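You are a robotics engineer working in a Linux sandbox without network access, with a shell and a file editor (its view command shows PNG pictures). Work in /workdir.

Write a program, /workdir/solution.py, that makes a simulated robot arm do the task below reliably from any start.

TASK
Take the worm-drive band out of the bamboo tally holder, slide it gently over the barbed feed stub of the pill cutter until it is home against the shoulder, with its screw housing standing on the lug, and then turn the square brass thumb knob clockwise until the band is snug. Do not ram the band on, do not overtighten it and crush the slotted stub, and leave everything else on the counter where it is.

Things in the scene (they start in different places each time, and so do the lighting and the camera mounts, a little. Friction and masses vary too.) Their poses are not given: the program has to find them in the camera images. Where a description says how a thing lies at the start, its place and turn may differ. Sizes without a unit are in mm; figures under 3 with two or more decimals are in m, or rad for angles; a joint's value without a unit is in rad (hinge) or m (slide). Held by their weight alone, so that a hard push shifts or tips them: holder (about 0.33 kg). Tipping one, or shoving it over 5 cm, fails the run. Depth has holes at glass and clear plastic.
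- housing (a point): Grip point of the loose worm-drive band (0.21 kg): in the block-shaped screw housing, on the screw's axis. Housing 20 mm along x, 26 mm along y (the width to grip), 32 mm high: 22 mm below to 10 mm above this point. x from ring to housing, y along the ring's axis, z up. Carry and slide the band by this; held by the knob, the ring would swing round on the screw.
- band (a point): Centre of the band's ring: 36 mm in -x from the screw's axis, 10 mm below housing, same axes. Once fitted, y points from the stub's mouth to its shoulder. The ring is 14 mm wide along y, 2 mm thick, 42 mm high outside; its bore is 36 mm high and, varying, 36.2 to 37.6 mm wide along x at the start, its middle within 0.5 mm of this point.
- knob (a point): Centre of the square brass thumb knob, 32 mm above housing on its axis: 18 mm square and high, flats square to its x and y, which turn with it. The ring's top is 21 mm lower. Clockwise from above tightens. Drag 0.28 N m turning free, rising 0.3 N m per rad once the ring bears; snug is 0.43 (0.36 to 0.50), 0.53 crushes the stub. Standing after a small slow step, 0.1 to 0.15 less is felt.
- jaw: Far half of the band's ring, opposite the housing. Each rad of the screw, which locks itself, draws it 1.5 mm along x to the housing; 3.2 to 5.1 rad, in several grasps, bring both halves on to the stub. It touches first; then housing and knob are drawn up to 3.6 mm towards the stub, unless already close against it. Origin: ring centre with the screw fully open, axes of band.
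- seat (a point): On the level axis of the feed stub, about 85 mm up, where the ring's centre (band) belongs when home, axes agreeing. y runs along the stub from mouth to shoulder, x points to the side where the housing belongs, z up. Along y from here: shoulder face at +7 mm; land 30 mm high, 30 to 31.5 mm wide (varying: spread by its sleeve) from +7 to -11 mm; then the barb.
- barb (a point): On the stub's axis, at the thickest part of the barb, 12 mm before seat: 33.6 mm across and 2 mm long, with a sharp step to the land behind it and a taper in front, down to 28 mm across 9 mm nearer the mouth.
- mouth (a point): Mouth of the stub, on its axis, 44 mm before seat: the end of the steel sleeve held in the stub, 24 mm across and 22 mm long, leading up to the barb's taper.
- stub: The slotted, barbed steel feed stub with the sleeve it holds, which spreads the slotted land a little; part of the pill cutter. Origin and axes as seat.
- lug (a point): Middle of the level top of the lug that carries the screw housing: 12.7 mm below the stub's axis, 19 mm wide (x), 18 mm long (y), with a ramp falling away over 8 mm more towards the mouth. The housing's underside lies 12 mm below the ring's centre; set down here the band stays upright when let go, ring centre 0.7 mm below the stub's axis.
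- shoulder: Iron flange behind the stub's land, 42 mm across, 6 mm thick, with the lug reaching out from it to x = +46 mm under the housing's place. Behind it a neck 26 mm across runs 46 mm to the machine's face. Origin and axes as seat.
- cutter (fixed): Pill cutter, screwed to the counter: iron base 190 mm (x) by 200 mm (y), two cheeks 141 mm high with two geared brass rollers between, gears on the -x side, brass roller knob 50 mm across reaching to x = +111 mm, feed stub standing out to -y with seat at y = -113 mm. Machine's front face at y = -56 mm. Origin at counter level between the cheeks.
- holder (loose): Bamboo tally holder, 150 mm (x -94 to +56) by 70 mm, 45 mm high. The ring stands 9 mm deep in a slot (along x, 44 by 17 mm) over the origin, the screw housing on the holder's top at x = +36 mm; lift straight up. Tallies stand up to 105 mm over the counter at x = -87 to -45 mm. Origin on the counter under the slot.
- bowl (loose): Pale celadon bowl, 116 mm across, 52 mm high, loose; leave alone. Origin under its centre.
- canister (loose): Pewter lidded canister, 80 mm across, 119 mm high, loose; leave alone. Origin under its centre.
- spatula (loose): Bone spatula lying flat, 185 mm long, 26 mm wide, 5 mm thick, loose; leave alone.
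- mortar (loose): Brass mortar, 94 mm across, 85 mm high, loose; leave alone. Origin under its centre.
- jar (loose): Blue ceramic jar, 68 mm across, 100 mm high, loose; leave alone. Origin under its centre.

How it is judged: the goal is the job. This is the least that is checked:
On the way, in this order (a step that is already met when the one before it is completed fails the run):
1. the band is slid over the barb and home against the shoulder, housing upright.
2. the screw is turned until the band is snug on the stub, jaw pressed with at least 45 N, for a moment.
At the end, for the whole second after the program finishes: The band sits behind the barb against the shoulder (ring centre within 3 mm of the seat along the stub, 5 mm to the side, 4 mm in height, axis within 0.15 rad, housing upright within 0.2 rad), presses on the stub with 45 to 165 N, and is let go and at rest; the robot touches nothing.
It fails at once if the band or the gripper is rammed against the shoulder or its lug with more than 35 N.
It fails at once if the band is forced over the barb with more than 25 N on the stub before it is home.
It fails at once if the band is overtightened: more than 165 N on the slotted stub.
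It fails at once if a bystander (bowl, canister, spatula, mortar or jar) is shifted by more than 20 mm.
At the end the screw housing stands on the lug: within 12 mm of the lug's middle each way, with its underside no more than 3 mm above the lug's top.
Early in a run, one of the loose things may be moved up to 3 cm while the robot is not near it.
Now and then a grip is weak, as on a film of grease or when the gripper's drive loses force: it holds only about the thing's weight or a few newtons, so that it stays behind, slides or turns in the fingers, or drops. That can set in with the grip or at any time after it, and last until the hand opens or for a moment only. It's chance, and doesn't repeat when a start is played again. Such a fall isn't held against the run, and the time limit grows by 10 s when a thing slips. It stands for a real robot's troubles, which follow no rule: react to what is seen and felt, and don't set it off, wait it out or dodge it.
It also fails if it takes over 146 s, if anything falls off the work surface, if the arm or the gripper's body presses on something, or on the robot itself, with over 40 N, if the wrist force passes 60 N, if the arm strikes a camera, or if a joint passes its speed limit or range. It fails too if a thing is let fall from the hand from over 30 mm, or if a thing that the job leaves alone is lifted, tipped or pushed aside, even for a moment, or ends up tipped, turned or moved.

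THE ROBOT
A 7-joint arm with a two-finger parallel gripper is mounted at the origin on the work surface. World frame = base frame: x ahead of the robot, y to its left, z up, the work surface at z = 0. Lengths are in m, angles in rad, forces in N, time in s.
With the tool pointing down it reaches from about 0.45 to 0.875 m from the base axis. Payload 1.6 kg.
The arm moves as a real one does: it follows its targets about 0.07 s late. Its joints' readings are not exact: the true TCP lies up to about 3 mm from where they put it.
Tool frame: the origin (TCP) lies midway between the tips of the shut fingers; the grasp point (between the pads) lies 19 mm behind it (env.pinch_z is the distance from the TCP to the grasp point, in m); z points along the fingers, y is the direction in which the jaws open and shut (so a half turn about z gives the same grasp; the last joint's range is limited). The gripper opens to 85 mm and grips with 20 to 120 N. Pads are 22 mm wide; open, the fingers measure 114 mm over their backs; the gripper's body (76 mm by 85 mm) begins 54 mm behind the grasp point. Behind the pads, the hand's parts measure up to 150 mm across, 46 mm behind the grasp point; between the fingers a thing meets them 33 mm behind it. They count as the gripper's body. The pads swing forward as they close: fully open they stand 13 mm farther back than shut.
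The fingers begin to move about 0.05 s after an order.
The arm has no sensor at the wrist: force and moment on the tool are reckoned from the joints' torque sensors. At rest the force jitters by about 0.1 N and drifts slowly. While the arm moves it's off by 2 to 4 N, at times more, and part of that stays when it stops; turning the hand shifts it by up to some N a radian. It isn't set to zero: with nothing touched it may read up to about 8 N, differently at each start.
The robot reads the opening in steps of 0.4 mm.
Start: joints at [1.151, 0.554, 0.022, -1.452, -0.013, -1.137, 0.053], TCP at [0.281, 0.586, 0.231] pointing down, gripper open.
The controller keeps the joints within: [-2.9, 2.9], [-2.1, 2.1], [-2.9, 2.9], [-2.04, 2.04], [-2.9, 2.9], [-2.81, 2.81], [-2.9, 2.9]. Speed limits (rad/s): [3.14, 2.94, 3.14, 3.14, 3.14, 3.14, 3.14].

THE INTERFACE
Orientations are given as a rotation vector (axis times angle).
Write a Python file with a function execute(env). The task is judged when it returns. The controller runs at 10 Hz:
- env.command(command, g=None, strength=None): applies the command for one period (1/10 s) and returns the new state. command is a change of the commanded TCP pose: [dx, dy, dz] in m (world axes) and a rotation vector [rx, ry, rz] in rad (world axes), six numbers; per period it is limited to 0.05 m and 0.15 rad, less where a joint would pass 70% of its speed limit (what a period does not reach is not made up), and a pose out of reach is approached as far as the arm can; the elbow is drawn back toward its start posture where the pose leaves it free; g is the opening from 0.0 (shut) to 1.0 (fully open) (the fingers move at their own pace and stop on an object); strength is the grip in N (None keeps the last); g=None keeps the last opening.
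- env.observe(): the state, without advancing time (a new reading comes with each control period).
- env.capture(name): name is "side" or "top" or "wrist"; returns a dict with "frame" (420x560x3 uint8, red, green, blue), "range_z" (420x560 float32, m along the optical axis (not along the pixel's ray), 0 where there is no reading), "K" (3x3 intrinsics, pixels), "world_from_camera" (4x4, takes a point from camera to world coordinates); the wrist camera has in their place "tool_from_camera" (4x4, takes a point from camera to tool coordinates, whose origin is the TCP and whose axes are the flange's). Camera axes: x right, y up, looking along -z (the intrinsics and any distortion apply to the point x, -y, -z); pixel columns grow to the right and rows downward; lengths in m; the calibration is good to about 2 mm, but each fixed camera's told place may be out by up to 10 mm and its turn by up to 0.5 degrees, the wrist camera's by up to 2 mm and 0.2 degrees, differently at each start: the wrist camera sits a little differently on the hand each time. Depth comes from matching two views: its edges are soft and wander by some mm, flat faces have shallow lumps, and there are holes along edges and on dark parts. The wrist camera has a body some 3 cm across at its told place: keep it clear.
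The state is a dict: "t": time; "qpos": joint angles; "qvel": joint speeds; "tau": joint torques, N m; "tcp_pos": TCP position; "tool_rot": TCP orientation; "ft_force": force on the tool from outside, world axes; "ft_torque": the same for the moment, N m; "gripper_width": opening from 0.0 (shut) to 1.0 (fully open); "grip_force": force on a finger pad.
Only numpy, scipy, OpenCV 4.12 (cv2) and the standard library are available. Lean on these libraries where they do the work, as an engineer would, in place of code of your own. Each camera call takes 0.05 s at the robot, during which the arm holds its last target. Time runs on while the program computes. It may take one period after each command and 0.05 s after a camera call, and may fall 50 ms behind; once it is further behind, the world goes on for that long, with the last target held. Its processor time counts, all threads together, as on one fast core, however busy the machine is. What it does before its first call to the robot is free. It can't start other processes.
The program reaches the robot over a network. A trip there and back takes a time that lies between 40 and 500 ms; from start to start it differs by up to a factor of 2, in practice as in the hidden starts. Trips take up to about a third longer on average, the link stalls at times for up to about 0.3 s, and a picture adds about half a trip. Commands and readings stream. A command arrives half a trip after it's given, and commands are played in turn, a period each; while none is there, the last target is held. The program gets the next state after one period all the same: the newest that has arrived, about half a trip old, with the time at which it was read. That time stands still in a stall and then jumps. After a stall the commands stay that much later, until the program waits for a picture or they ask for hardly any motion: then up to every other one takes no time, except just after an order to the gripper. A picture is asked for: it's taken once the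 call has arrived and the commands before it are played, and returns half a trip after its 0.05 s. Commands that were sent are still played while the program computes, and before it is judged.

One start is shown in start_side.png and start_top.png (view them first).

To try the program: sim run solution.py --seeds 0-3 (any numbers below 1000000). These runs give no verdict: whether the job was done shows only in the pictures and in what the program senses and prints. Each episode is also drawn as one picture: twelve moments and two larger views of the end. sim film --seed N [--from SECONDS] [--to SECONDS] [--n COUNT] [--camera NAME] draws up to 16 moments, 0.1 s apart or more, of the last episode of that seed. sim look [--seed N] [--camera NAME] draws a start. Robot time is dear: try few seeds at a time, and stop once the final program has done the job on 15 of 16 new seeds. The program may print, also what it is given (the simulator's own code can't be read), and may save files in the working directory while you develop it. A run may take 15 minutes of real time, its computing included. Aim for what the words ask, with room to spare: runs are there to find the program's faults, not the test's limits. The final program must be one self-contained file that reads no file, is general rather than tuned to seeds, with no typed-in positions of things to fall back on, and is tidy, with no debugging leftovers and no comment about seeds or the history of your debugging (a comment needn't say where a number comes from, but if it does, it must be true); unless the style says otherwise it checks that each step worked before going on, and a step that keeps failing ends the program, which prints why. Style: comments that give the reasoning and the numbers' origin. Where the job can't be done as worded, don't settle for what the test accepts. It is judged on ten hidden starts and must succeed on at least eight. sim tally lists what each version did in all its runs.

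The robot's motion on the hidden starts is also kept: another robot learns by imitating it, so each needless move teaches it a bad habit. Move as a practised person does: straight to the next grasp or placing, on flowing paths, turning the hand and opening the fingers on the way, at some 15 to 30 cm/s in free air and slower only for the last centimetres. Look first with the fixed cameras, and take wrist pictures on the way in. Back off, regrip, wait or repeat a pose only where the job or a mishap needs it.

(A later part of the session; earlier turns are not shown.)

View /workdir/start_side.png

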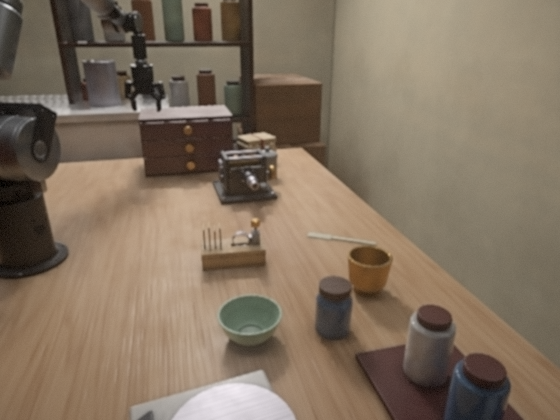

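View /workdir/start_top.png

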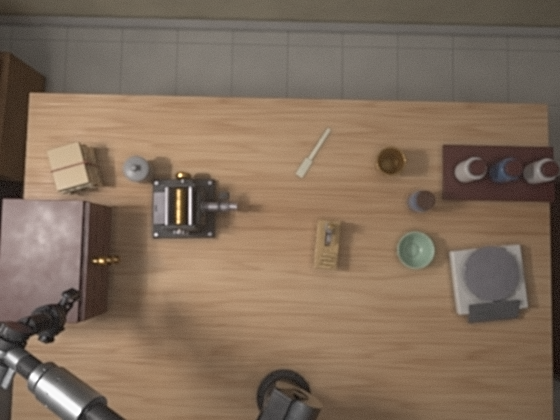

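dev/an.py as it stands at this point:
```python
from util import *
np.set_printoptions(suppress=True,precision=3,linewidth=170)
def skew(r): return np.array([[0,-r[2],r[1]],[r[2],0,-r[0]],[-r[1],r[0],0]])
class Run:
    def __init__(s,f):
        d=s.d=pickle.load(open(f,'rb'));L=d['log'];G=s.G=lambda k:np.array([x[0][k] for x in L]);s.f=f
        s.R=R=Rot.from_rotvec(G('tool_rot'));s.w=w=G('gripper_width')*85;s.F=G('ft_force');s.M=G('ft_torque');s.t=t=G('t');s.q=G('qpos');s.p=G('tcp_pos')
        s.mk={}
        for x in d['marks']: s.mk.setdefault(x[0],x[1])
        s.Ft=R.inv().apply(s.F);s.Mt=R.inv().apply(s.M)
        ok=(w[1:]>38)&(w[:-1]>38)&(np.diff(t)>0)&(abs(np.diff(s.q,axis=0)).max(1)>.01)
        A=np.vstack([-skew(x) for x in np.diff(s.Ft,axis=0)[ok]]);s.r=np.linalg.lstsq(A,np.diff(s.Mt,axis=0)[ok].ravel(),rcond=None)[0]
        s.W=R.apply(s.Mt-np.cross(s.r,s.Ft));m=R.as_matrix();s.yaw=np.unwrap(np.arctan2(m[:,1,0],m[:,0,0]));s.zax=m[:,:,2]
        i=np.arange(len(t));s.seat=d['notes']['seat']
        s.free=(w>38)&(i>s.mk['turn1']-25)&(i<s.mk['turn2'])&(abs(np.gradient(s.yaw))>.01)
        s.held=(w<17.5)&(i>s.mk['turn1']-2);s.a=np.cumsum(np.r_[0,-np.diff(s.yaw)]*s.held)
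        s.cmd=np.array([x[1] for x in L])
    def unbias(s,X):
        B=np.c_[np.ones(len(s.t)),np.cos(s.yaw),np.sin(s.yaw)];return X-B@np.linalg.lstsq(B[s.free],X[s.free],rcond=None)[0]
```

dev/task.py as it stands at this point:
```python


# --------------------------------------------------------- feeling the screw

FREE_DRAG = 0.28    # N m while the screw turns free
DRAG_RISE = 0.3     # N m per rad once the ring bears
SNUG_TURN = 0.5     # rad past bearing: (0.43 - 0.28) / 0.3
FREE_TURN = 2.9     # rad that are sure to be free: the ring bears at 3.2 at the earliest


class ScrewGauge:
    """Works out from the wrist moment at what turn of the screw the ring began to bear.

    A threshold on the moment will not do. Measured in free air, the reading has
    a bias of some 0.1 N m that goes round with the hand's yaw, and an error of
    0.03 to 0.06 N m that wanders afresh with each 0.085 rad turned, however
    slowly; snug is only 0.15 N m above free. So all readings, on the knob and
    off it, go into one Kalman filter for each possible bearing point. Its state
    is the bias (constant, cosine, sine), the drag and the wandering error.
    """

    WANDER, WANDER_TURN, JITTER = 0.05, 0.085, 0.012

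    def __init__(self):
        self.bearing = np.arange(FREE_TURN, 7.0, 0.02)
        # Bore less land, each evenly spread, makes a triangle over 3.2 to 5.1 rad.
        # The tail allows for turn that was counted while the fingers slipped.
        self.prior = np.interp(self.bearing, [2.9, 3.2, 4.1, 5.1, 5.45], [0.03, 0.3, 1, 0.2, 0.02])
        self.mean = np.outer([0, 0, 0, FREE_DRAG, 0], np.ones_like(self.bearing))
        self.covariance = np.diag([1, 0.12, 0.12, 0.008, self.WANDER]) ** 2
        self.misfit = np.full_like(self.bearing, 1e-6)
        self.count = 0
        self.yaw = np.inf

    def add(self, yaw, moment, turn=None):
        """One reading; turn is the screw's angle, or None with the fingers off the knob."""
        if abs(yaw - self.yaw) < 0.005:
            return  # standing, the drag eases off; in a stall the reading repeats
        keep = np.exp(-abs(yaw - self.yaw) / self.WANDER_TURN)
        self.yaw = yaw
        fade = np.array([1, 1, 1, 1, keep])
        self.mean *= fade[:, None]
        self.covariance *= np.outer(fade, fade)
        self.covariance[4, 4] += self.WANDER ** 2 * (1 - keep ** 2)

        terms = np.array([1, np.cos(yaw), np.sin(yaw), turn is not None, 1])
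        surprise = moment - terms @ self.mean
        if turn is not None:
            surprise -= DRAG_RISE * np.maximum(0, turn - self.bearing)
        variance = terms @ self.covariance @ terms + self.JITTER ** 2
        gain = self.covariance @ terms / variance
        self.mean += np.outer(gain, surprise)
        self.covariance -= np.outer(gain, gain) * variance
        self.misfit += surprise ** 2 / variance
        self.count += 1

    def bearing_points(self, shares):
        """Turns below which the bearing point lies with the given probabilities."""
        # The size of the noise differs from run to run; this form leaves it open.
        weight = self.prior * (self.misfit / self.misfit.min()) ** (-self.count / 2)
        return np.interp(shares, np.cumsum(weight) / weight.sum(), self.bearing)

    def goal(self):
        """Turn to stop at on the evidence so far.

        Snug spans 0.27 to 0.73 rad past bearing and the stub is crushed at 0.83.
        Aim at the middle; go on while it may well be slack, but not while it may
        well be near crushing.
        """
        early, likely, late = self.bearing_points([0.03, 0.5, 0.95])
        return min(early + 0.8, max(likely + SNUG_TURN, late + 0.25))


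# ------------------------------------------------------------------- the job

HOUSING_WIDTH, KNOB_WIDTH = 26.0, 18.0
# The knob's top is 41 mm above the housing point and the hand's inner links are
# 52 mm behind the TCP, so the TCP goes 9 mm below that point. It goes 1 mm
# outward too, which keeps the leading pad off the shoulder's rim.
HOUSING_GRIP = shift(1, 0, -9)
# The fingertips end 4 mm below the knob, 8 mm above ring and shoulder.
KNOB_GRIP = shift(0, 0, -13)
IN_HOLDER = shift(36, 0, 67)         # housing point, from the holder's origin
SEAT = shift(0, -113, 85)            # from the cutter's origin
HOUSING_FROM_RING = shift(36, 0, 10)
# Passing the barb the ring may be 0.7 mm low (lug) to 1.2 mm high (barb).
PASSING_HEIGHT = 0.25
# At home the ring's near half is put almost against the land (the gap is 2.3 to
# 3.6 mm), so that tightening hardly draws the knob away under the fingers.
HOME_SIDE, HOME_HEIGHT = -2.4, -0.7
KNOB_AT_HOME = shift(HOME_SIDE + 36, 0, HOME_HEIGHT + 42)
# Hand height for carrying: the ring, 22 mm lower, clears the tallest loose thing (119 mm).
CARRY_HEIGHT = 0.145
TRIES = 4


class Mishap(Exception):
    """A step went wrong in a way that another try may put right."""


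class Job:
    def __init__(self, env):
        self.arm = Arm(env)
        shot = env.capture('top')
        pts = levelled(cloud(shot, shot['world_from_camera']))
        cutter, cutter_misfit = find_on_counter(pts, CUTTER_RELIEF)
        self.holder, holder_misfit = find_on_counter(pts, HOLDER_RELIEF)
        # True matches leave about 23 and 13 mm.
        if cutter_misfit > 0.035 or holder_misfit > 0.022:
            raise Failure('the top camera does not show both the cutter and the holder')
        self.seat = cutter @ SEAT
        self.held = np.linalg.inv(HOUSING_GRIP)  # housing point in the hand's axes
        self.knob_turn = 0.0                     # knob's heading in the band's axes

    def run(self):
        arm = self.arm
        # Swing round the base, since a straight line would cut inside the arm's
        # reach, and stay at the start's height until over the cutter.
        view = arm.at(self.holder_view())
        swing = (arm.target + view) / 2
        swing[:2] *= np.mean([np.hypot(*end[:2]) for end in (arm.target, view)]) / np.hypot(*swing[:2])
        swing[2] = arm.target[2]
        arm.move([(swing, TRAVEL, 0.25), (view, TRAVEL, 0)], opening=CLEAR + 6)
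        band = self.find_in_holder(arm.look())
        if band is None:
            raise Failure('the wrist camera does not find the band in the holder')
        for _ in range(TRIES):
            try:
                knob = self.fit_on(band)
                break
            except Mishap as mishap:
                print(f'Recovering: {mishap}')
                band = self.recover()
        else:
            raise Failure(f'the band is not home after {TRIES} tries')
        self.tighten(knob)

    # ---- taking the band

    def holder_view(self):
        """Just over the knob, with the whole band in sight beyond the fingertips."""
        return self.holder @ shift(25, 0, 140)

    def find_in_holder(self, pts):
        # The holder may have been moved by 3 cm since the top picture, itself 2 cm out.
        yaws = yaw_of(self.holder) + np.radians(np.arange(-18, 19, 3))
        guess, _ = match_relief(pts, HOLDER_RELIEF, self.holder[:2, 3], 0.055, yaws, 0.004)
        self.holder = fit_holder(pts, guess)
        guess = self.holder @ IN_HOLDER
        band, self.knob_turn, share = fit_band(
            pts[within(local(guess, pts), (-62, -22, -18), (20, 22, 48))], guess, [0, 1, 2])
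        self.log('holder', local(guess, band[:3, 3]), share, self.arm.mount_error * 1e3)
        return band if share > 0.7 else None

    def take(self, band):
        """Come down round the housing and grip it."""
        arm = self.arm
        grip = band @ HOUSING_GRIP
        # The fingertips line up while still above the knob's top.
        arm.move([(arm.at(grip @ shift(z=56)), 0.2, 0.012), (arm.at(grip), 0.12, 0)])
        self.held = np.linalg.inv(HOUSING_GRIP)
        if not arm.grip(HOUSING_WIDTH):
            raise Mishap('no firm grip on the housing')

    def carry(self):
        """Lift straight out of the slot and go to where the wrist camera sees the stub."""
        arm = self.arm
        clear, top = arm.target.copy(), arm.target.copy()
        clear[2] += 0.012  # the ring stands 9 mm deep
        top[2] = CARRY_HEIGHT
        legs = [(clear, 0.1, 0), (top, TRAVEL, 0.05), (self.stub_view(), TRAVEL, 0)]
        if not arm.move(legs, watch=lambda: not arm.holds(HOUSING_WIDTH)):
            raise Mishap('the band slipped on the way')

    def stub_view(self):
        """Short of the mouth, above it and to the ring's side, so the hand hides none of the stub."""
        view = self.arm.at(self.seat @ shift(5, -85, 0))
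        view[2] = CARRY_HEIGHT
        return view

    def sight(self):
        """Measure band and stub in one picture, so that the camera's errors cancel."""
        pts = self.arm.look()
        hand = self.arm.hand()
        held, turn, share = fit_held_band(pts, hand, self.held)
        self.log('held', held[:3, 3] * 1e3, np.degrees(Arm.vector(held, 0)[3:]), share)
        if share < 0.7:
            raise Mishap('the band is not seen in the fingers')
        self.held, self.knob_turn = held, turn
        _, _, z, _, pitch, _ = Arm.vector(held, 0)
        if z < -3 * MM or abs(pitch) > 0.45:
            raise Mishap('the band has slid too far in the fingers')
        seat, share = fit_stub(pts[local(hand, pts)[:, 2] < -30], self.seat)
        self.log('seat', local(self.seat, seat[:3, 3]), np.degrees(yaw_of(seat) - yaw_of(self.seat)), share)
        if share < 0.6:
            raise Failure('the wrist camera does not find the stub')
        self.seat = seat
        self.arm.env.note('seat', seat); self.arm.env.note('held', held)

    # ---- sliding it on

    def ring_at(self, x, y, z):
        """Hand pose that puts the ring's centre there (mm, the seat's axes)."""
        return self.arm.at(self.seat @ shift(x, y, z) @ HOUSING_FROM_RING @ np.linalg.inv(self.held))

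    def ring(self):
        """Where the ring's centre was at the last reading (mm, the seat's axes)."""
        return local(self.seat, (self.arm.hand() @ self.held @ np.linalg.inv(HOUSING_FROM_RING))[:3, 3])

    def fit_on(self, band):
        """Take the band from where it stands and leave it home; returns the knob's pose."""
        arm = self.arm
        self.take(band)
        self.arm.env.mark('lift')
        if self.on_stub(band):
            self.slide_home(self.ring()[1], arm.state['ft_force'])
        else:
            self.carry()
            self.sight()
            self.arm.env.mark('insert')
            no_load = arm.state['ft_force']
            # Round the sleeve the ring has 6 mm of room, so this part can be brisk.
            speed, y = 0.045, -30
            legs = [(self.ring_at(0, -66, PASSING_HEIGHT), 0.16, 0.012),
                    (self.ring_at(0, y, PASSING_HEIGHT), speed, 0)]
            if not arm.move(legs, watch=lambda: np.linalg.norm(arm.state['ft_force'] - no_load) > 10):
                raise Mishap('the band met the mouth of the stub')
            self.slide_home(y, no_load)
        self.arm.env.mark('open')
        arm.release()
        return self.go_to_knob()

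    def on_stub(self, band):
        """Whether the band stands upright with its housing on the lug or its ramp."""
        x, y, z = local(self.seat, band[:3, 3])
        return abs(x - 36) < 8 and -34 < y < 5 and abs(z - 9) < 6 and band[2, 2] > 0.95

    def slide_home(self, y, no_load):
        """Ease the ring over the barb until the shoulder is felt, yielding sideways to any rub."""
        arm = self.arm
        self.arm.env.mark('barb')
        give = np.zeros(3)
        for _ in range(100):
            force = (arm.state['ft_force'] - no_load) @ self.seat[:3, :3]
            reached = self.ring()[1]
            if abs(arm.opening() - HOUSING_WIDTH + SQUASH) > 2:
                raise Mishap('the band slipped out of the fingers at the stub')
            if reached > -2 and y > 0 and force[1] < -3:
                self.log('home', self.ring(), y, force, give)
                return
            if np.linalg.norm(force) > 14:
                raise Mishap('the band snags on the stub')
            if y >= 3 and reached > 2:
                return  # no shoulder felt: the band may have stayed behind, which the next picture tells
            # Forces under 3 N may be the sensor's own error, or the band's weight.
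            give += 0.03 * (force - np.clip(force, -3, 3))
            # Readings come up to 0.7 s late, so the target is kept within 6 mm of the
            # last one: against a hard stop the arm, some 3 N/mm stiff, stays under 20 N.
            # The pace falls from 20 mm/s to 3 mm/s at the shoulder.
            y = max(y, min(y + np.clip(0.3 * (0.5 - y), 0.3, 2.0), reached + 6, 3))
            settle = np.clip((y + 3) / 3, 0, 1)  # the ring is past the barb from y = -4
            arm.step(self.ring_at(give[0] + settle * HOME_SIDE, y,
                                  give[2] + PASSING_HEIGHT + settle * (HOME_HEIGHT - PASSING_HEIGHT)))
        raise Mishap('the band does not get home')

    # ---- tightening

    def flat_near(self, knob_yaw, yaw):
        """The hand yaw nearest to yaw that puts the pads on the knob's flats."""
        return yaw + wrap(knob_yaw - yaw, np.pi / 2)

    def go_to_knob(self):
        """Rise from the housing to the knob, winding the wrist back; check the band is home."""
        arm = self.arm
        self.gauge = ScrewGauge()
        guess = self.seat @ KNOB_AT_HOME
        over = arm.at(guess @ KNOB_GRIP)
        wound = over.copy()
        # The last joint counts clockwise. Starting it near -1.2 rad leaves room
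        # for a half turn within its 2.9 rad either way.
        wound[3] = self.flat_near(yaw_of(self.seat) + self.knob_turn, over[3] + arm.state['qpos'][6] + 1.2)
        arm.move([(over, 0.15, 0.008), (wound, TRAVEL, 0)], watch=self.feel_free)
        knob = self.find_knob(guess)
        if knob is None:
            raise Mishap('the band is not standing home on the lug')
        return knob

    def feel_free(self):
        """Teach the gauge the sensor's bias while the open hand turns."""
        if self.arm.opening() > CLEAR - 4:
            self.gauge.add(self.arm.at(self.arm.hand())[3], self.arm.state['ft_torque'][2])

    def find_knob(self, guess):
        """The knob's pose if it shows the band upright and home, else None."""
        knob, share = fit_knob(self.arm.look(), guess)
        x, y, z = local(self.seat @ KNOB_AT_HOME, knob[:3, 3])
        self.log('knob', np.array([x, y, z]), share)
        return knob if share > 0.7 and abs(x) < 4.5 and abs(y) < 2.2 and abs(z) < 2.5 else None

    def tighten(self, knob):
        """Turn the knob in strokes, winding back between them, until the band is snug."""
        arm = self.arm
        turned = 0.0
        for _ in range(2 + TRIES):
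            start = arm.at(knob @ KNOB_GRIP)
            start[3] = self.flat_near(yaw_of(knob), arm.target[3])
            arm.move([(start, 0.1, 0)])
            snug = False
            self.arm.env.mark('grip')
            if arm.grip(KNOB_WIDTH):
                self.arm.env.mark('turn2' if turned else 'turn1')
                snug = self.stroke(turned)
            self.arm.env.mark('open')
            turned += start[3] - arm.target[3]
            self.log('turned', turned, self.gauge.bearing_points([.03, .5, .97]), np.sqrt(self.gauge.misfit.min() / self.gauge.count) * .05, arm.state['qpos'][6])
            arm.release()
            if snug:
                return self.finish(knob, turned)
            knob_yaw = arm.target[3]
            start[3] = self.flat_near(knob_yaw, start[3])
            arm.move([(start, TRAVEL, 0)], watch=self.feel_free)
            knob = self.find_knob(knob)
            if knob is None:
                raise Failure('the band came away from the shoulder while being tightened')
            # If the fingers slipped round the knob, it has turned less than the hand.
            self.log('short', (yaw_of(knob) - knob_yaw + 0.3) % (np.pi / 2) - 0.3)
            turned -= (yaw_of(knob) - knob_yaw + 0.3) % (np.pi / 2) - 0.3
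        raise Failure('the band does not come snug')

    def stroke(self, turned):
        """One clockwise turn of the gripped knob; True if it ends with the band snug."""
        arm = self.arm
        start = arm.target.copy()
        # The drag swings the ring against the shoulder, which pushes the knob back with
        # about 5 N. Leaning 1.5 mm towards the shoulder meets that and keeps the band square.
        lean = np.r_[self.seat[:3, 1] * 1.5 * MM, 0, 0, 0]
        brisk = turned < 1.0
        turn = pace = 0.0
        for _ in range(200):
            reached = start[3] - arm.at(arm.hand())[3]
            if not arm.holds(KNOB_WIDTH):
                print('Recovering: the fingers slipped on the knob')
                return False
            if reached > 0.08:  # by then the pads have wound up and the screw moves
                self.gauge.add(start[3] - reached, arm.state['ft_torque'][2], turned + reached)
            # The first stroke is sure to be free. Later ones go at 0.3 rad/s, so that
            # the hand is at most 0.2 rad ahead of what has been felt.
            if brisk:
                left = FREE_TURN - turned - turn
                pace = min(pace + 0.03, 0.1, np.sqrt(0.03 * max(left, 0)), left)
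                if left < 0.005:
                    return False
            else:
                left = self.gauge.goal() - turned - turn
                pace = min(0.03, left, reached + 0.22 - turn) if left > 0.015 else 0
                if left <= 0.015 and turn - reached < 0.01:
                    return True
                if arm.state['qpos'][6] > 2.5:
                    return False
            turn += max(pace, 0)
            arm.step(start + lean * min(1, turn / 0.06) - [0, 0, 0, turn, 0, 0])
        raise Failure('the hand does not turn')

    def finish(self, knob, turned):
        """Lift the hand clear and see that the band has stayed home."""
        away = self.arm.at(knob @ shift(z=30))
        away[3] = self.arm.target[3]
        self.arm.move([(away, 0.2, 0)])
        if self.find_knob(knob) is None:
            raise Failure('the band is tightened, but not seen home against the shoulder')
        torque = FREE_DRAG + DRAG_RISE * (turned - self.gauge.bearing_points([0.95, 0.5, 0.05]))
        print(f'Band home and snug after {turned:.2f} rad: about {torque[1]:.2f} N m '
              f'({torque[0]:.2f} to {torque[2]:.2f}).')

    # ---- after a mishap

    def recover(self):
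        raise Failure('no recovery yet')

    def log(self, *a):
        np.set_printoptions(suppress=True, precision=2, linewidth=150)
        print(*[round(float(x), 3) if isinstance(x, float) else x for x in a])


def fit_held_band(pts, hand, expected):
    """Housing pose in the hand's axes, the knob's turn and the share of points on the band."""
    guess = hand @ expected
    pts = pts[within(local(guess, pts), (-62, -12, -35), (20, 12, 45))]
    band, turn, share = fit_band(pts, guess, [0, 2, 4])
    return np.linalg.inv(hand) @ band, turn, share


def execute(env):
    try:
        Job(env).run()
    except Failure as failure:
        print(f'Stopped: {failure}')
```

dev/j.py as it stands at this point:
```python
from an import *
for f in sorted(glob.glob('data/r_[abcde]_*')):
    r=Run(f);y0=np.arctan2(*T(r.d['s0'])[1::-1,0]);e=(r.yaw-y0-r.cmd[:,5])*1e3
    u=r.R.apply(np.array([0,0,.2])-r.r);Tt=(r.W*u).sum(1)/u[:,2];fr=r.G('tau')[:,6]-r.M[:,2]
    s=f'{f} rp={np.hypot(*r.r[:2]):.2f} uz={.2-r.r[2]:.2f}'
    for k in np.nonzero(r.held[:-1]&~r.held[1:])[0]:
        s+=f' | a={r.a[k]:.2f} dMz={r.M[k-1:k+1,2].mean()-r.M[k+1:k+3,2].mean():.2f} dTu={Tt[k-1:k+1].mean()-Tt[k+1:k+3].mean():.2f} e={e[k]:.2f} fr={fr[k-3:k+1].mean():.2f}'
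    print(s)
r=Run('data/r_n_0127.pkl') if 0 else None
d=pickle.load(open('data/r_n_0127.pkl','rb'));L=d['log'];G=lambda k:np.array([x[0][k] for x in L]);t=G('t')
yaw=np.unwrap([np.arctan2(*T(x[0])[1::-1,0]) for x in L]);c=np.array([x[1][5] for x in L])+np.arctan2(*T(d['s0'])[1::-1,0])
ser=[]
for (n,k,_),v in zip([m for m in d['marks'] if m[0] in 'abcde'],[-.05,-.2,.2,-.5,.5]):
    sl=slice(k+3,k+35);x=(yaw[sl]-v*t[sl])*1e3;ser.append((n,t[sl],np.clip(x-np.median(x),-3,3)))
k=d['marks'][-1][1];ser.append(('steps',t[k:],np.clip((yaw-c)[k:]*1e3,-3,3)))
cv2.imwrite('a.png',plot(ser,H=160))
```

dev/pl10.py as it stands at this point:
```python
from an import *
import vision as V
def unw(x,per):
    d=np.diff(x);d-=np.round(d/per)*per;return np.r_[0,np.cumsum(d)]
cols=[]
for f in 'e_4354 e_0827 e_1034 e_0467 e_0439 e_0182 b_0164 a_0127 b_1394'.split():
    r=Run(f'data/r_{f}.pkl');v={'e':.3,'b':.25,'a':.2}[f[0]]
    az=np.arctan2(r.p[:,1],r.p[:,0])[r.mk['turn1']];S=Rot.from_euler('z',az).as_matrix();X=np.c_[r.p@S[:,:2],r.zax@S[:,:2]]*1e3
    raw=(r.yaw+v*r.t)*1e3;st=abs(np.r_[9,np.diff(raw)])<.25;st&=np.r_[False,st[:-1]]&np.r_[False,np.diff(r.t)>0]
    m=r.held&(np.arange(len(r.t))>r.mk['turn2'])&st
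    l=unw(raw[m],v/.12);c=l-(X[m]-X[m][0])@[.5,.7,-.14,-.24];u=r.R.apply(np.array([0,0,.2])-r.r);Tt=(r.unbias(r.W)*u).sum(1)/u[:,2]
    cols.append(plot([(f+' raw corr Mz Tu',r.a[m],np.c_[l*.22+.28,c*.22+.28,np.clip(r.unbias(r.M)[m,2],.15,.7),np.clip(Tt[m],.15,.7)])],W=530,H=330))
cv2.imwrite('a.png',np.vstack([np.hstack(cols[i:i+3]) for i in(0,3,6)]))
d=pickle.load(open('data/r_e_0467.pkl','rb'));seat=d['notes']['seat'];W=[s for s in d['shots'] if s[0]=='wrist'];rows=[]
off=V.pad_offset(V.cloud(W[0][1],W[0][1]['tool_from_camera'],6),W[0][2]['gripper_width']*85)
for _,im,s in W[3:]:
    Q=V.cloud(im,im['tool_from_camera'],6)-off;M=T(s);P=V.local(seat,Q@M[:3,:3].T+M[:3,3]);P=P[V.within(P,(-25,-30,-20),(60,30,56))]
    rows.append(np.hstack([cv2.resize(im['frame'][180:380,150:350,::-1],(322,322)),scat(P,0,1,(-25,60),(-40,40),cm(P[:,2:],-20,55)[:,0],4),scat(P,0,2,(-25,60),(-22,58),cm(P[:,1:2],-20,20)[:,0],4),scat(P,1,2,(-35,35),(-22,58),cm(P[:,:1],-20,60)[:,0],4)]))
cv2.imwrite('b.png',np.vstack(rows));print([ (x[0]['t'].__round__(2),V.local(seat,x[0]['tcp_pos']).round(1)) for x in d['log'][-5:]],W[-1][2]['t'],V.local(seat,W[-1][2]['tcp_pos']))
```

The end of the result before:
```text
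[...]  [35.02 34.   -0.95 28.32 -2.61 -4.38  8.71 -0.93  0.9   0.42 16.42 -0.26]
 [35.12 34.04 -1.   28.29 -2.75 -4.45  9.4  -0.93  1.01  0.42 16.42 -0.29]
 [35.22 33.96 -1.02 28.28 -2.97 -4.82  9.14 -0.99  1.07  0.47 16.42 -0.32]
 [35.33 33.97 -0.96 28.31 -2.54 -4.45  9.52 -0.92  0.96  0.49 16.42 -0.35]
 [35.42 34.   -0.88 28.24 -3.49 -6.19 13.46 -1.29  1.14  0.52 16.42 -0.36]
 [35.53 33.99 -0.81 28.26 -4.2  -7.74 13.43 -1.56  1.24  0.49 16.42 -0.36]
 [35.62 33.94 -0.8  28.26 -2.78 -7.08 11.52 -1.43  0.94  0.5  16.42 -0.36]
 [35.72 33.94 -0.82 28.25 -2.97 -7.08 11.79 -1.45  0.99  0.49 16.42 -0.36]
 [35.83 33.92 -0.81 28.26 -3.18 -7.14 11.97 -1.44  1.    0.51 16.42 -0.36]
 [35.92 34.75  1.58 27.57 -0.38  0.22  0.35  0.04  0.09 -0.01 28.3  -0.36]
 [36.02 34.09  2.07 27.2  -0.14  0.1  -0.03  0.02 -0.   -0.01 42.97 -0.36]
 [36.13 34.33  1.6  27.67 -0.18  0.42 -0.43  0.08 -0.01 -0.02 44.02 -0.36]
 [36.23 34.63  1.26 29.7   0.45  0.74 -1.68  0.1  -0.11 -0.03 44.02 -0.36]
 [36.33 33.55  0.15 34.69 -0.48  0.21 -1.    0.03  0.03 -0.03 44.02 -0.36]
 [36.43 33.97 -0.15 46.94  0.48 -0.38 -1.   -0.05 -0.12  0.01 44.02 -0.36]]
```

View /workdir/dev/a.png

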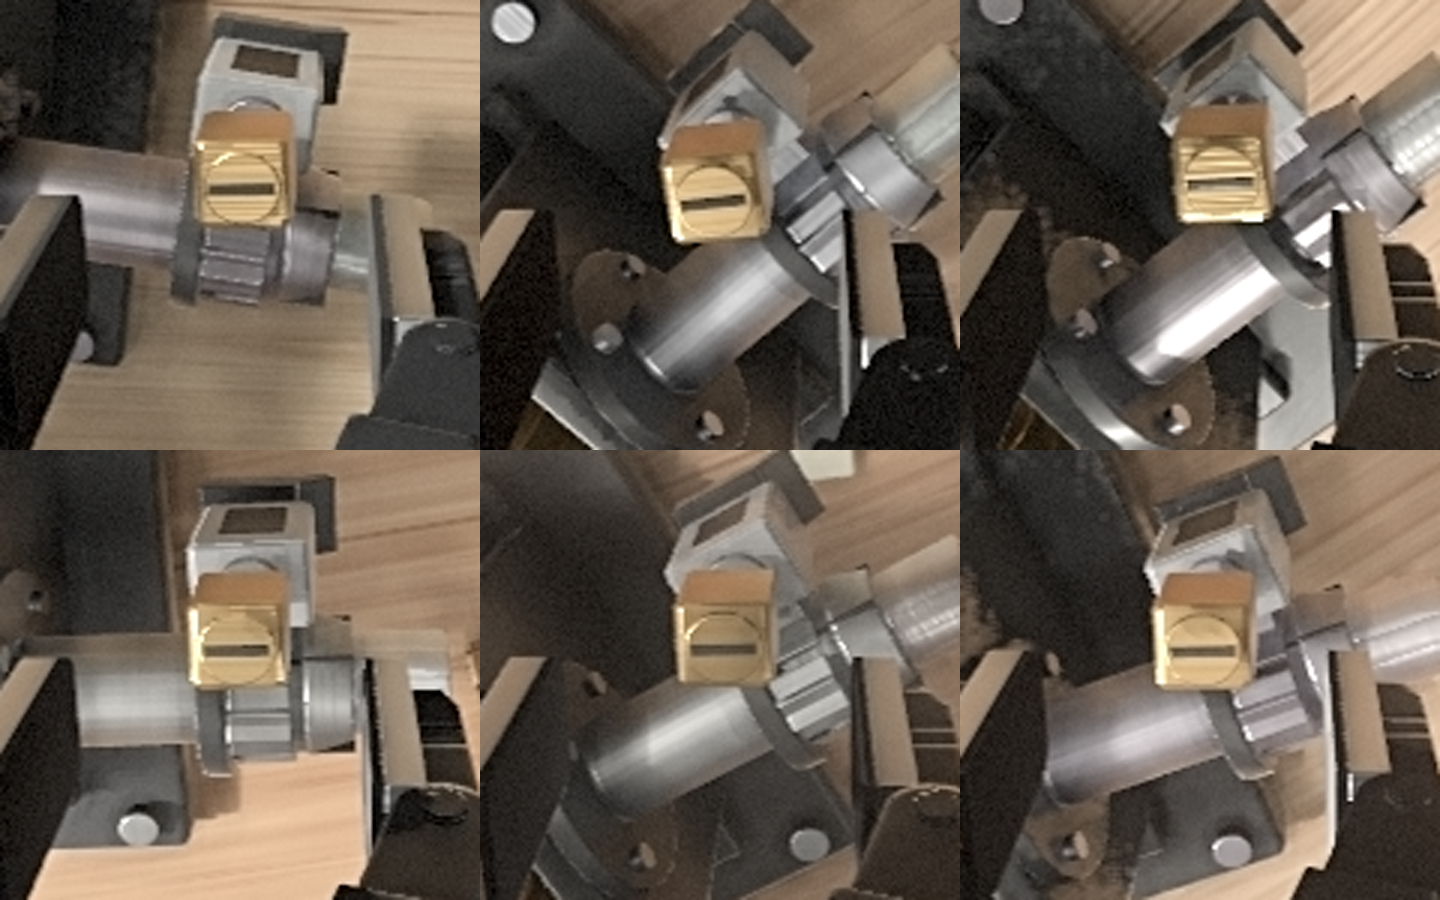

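```bash
cd /workdir/dev; python3 - <<'E'
s=open('task.py').read()
a=s.index("FREE_DRAG =");b=s.index("# ------------------------------------------------------------------- the job")
s=s[:a]+'''FREE_DRAG, SNUG_DRAG = 0.28, 0.43  # N m
FREE_TURN = 2.75     # rad turned briskly: the ring bears at 3.2 at the earliest
FEELING_SPEED = 0.2  # rad/s for the rest


class DragGauge:
    """Tells how far the screw's drag has risen above free, from how the wrist gives.

    The moment reading will not do: while the hand turns it wanders by 0.03 to
    0.15 N m, depending on the start, and snug is only 0.15 N m above free. But the
    last joint's servo is a plain spring, so at a steady speed the hand trails its
    target by an angle that follows the drag to about 0.01 N m.

    When the ring will begin to bear is unknown, so one Kalman filter runs for each
    possible bearing point, weighted by how well it foretells the readings. Its
    state is the reading's slowly drifting zero, the rise in drag, and its slope.
    """

    STIFFNESS = 220.0  # N m/rad, measured by letting go of the free screw while turning
    # The other joints give under side loads, which turns the hand as well. Fitted to
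    # logged strokes: rad of that per m of radial and tangential shift, and per rad of tilt.
    SIDE_GIVE = np.array([0.5, 0.7, -0.14, -0.24])
    TICK = 1 / 120     # s, seen in the time stamps: a late command delays the motion by whole ticks
    JITTER, DRIFT = 0.012, 0.035  # N m, and N m per root rad, measured
    # In logged strokes the slope starts at 0.1 to 0.8 N m/rad and steepens as the ring beds in.
    SLOPE, SLOPE_SPREAD, STEEPENING, SLOPE_DRIFT = 0.25, 0.25, 0.9, 0.5

    def __init__(self):
        self.bearing = np.arange(FREE_TURN + 0.2, 7.0, 0.02)  # the tail allows for slipped turn
        count = len(self.bearing)
        self.mean = np.tile([0, 0, self.SLOPE], (count, 1))
        self.covariance = np.tile(np.diag([0, 0, self.SLOPE_SPREAD ** 2]), (count, 1, 1))
        self.log_weight = np.zeros(count)
        self.turn = 0.0

    def begin(self, hand):
        """A new grip, with a zero of its own."""
        self.axes = frame(yaw=np.arctan2(hand[1, 3], hand[0, 3]))[:3, :2]  # radial, tangential
        self.trail = []
        self.zeroed = False

    def add(self, time, hand, turn):
        """One reading of the hand's pose, with the screw's angle."""
        if self.trail and time == self.trail[-1][0]:
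            return  # the link has stalled
        side = np.r_[hand[:3, 3] @ self.axes, -hand[:3, 2] @ self.axes]
        self.trail.append((time, self.STIFFNESS * (FEELING_SPEED * time - turn - self.SIDE_GIVE @ side)))
        recent = [reading for _, reading in self.trail[-3:]]
        if len(recent) < 3 or abs(np.diff(recent)).max() > 0.065:
            return  # not turning steadily: starting, stopping, or a command came late
        self.mean, self.covariance = self.advanced(turn)
        self.turn = turn
        if not self.zeroed:
            self.mean[:, 0] = recent[-1] - self.mean[:, 1]
            self.covariance[:, 0, 0] += 1
            self.zeroed = True
        surprise = wrap(recent[-1] - self.mean[:, :2].sum(axis=1), self.STIFFNESS * FEELING_SPEED * self.TICK)
        shared = self.covariance[:, :, :2].sum(axis=2)
        variance = shared[:, :2].sum(axis=1) + self.JITTER ** 2
        self.mean += shared * (surprise / variance)[:, None]
        self.covariance -= shared[:, :, None] * shared[:, None, :] / variance[:, None, None]
        self.log_weight -= (surprise ** 2 / variance + np.log(variance)) / 2

    def advanced(self, turn):
        """Each filter's state carried forward to a later turn."""
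        borne = np.maximum(0, turn - np.maximum(self.turn, self.bearing))
        step = np.tile(np.eye(3), (len(borne), 1, 1))
        step[:, 1, 2] = borne
        mean = np.einsum('nij,nj->ni', step, self.mean)
        mean[:, 1:] += self.STEEPENING * np.c_[borne ** 2 / 2, borne]
        covariance = step @ self.covariance @ step.transpose(0, 2, 1)
        covariance[:, 0, 0] += self.DRIFT ** 2 * max(0, turn - self.turn)
        covariance[:, 2, 2] += self.SLOPE_DRIFT ** 2 * borne
        return mean, covariance

    def drag(self, turn):
        """The drag to expect at that turn (N m)."""
        weight = np.exp(self.log_weight - self.log_weight.max())
        return FREE_DRAG + np.average(self.advanced(turn)[0][:, 1], weights=weight)


'''+s[b:]
s=s.replace("        self.gauge = ScrewGauge()\n","").replace(", watch=self.feel_free)",")")
a=s.index("    def feel_free");b=s.index("    def find_knob");s=s[:a]+s[b:]
a=s.index("    def tighten");b=s.index("    # ---- after a mishap")
s=s[:a]+'''    def tighten(self, knob):
        """Turn the knob in strokes, winding back between them, until the band is snug."""
        arm = self.arm
        gauge = DragGauge()
        wound, turned = arm.target[3], 0.0
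        for _ in range(2 + TRIES):
            start = arm.at(knob @ KNOB_GRIP)
            start[3] = self.flat_near(yaw_of(knob), arm.target[3])
            arm.move([(start, 0.1, 0)])
            self.arm.env.mark('grip')
            snug = False
            try:
                if not arm.grip(KNOB_WIDTH):
                    raise Mishap('no firm grip on the knob')
                self.arm.env.mark('turn2' if turned else 'turn1')
                if turned < FREE_TURN - 0.4:
                    self.run_down(FREE_TURN - turned)
                else:
                    snug = self.draw_up(gauge, turned)
            except Mishap as mishap:
                print(f'Recovering: {mishap}')
            turned += start[3] - arm.target[3]
            self.arm.env.mark('open')
            arm.release()
            if snug:
                return self.finish(knob, turned, gauge)
            knob_yaw = arm.target[3]
            start[3] = self.flat_near(knob_yaw, wound)
            arm.move([(start, TRAVEL, 0)])
            knob = self.find_knob(knob)
            if knob is None:
                raise Failure('the band came away from the shoulder while being tightened')
            # If the fingers slipped round the knob, it has turned less than the hand.
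            self.log('short', (yaw_of(knob) - knob_yaw + 0.3) % (np.pi / 2) - 0.3)
            turned -= (yaw_of(knob) - knob_yaw + 0.3) % (np.pi / 2) - 0.3
        raise Failure('the band does not come snug')

    def turning(self, start, turn):
        """Hand pose after a clockwise turn of the knob.

        The drag swings the ring against the shoulder, which pushes the knob back with
        about 5 N. Leaning 1.5 mm towards the shoulder meets that and keeps the band square.
        """
        return start + np.r_[self.seat[:3, 1] * 1.5 * MM * min(1, turn / 0.06), -turn, 0, 0]

    def check_knob_grip(self):
        if not self.arm.holds(KNOB_WIDTH):
            raise Mishap('the fingers slipped on the knob')

    def run_down(self, turn):
        """A brisk stroke over turn that is sure to be free."""
        start = self.arm.target
        self.arm.move([(self.turning(start, 0.06), 0.2, 0.005), (self.turning(start, turn), 0.2, 0)],
                      watch=self.check_knob_grip)

    def draw_up(self, gauge, turned):
        """A slow, steady stroke; True if it ends snug, False if the wrist runs out of travel."""
        arm = self.arm
        start, turn = arm.target, 0.0
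        gauge.begin(arm.hand())
        for _ in range(300):
            self.check_knob_grip()
            reached = start[3] - arm.at(arm.hand())[3]
            if reached > 0.06:  # by then the pads have wound up and the screw moves
                gauge.add(arm.state['t'], arm.hand(), turned + reached)
            # Readings come late, so the test is on the drag foreseen where the hand has
            # been sent, and the hand is never sent far beyond what has been felt.
            snug = gauge.drag(turned + turn) > SNUG_DRAG - 0.007
            if snug or arm.state['qpos'][6] > 2.5:
                if turn - reached < 0.008:
                    return snug
            elif turn - reached < 0.16:
                turn += FEELING_SPEED * PERIOD
            arm.step(self.turning(start, turn))
        raise Failure('the hand does not turn')

    def finish(self, knob, turned, gauge):
        """Lift the hand clear and see that the band has stayed home."""
        away = self.arm.at(knob @ shift(z=30))
        away[3] = self.arm.target[3]
        self.arm.move([(away, 0.2, 0)])
        self.arm.env.note('final', gauge.drag(turned))
        if self.find_knob(knob) is None:
            raise Failure('the band is tightened, but not seen home against the shoulder')
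        print(f'Band home and snug: {gauge.drag(turned):.2f} N m after {turned:.2f} rad.')

'''+s[b:]
open('task.py','w').write(s)
E
cat > exp.py <<'E'


_fin=Job.finish
def _finish(self,knob,turned,gauge):
    _fin(self,knob,turned,gauge);arm=self.arm
    for i in range(10): arm.step()
    knob=self.find_knob(knob);start=arm.at(knob@KNOB_GRIP);start[3]=arm.target[3];arm.move([(start,.1,0)]);arm.grip(KNOB_WIDTH);arm.env.mark('check')
    for i in range(1,8): arm.step(self.turning(start,i*.02))
    for i in range(6): arm.step()
    arm.release();[arm.step() for i in range(5)]
Job.finish=_finish
E
cat > pl11.py <<'E'
from an import *
import sys
def unw(x,per):
    d=np.diff(x);d-=np.round(d/per)*per;return np.r_[0,np.cumsum(d)]
cols=[]
for f in sys.argv[1:]:
    try: r=Run(f)
    except Exception as e: print(f,e);continue
    v=.2;az=np.arctan2(r.p[:,1],r.p[:,0])[r.mk['turn1']];S=Rot.from_euler('z',az).as_matrix();X=np.c_[r.p@S[:,:2],r.zax@S[:,:2]]*1e3
    raw=(r.yaw+v*r.t)*1e3;st=abs(np.r_[9,np.diff(raw)])<.3;st&=np.r_[False,st[:-1]]&np.r_[False,np.diff(r.t)>0]
    m=r.held&(np.arange(len(r.t))>r.mk['turn2'])&st
    l=unw(raw[m],v/.12);c=l-(X[m]-X[m][0])@[.5,.7,-.14,-.24];u=r.R.apply(np.array([0,0,.2])-r.r);Tt=(r.unbias(r.W)*u).sum(1)/u[:,2]
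    s=f'{f} rp={np.hypot(*r.r[:2]):.2f} uz={.2-r.r[2]:.2f} fin={r.d["notes"].get("final",0):.2f}'
    for k in np.nonzero(r.held[:-1]&~r.held[1:])[0][1:]:
        s+=f' | a={r.a[k]:.2f} dMz={r.M[k-1:k+1,2].mean()-r.M[k+1:k+3,2].mean():.2f} dTu={Tt[k-1:k+1].mean()-Tt[k+1:k+3].mean():.2f}'
    print(s)
    cols.append(plot([(f[5:]+' raw corr Mz Tu',r.a[m],np.c_[l*.22+.28,c*.22+.28,np.clip(r.unbias(r.M)[m,2],.15,.7),np.clip(Tt[m],.15,.7)])],W=530,H=300))
cols+=[cols[0]*0]*(-len(cols)%3)
cv2.imwrite('a.png',np.vstack([np.hstack(cols[i:i+3]) for i in range(0,len(cols),3)]))
E
cat vision.py motion.py task.py exp.py wrap.py | sed 's/TAG/f/' > run.py; cd ..; sim run dev/run.py --seeds 3,6,8,0 | grep -v drawn; cd dev; python3 pl11.py data/r_f_*
```

View /workdir/dev/a.png

```text
seed 3: ran (36.88 s, 0.39 s of it while the program computed)
  peaks (forces smoothed over 0.04 s; joint_speed as a share of its limit): {'wrist_N': 12.85, 'joint_speed': 0.37}
  printed:
    holder [ 0.71 -0.4  -0.34] 0.948 [ 0.32 -0.67  0.  ]
    held [-1.21  0.    9.31] [0.   0.08 0.  ] 0.986
    seat [-2.95  5.42  0.63] -0.101 0.897
    home [-2.3  -0.27 -0.61] 1.526 [ 0.28 -3.38 -0.33] [0. 0. 0.]
    knob [-1.15  0.3  -1.23] 0.981
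    knob [-0.39  0.01  0.49] 0.978
    short 0.036
    knob [-0.59 -0.25 -0.2 ] 0.965
    Band home and snug: 0.47 N m after 3.67 rad.
    knob [-0.64 -0.35 -0.03] 0.971
    /workdir/dev/data/r_f_1394.pkl [('lift', 6.1), ('insert', 8.3), ('barb', 9.6), ('open', 12.8), ('grip', 15.2), ('turn1', 15.8), ('open', 18.9), ('grip', 22.9), ('turn2', 23.5), ('open', 28.7), ('check', 33.2)]
seed 6: ran (47.32 s, 0.42 s of it while the program computed)
  peaks (forces smoothed over 0.04 s; joint_speed as a share of its limit): {'wrist_N': 14.75, 'joint_speed': 0.37}
  printed:
    holder [ 1.   -1.8  -0.45] 0.964 [ 0.19 -0.21  0.  ]
    held [-0.41 -0.    9.43] [ 0.    0.03 -0.  ] 0.984
    seat [-4.81 -5.46  1.38] -1.894 0.896
    home [-2.12  0.   -0.71] 2.806 [ 0.34 -4.01  5.65] [0.   0.   0.53]
    knob [-0.14  0.64 -1.03] 0.989
    knob [0.02 0.43 0.68] 0.981
    short 0.052
    knob [-0.51  0.14  0.1 ] 0.97
    Band home and snug: 0.47 N m after 4.64 rad.
    knob [-0.5   0.14  0.25] 0.969
    /workdir/dev/data/r_f_0467.pkl [('lift', 7.0), ('insert', 9.6), ('barb', 10.9), ('open', 15.6), ('grip', 18.5), ('turn1', 19.3), ('open', 22.4), ('grip', 26.8), ('turn2', 27.6), ('open', 37.9), ('check', 43.3)]
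seed 8: ran (47.94 s, 0.39 s of it while the program computed)
  peaks (forces smoothed over 0.04 s; joint_speed as a share of its limit): {'wrist_N': 13.64, 'joint_speed': 0.36}
  printed:
    holder [-0.46 -0.69 -0.45] 0.959 [-0.12 -1.58  0.  ]
    held [-0.41 -0.    9.39] [ 0.    0.14 -0.  ] 0.973
    seat [2.11 1.92 0.43] -0.492 0.889
    home [-2.08 -0.31 -0.66] 1.416 [ 2.23 -3.33  0.19] [0. 0. 0.]
    knob [ 0.11 -0.09 -0.99] 0.977
    knob [-0.27 -1.28 -0.35] 0.979
    short 0.001
    knob [-0.75 -0.38 -0.18] 0.967
    Band home and snug: 0.45 N m after 4.89 rad.
    knob [-0.76 -0.52  0.19] 0.969
    /workdir/dev/data/r_f_0439.pkl [('lift', 7.4), ('insert', 10.0), ('barb', 11.3), ('open', 15.6), ('grip', 18.6), ('turn1', 19.4), ('open', 22.5), ('grip', 26.7), ('turn2', 27.5), ('open', 38.8), ('check', 44.1)]
seed 0: ran (49.29 s, 0.47 s of it while the program computed)
  peaks (forces smoothed over 0.04 s; joint_speed as a share of its limit): {'wrist_N': 15.08, 'joint_speed': 0.37}
  printed:
    holder [-0.62  0.76 -0.53] 0.961 [-0.76 -0.09  0.  ]
    held [-0.55  0.    9.16] [ 0.   -0.09  0.  ] 0.978
    seat [ -9.38 -11.91   0.5 ] -0.327 0.904
    home [-1.88  0.62 -0.48] 2.436 [-0.46 -3.05  7.96] [0.   0.   0.47]
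    knob [-0.33  0.79 -0.92] 0.981
    knob [0.16 0.01 0.48] 0.985
    short 0.021
    knob [-0.41  0.14  0.33] 0.974
    Band home and snug: 0.48 N m after 5.13 rad.
    knob [-0.52  0.19  0.64] 0.969
    /workdir/dev/data/r_f_2000.pkl [('lift', 6.9), ('insert', 9.4), ('barb', 10.7), ('open', 15.2), ('grip', 18.3), ('turn1', 19.1), ('open', 22.2), ('grip', 26.5), ('turn2', 27.3), ('open', 40.0), ('check', 45.4)]
4 run
data/r_f_0439.pkl rp=0.08 uz=0.20 fin=0.45 | a=4.87 dMz=0.43 dTu=0.58 | a=5.01 dMz=0.63 dTu=0.47
data/r_f_0467.pkl rp=0.17 uz=0.06 fin=0.47 | a=4.67 dMz=0.57 dTu=0.15 | a=4.81 dMz=0.51 dTu=0.54
data/r_f_1394.pkl rp=0.04 uz=0.13 fin=0.47 | a=3.70 dMz=0.42 dTu=0.41 | a=3.84 dMz=0.58 dTu=0.51
data/r_f_2000.pkl rp=0.04 uz=0.03 fin=0.48 | a=5.13 dMz=0.49 dTu=0.58 | a=5.28 dMz=0.57 dTu=0.54
```

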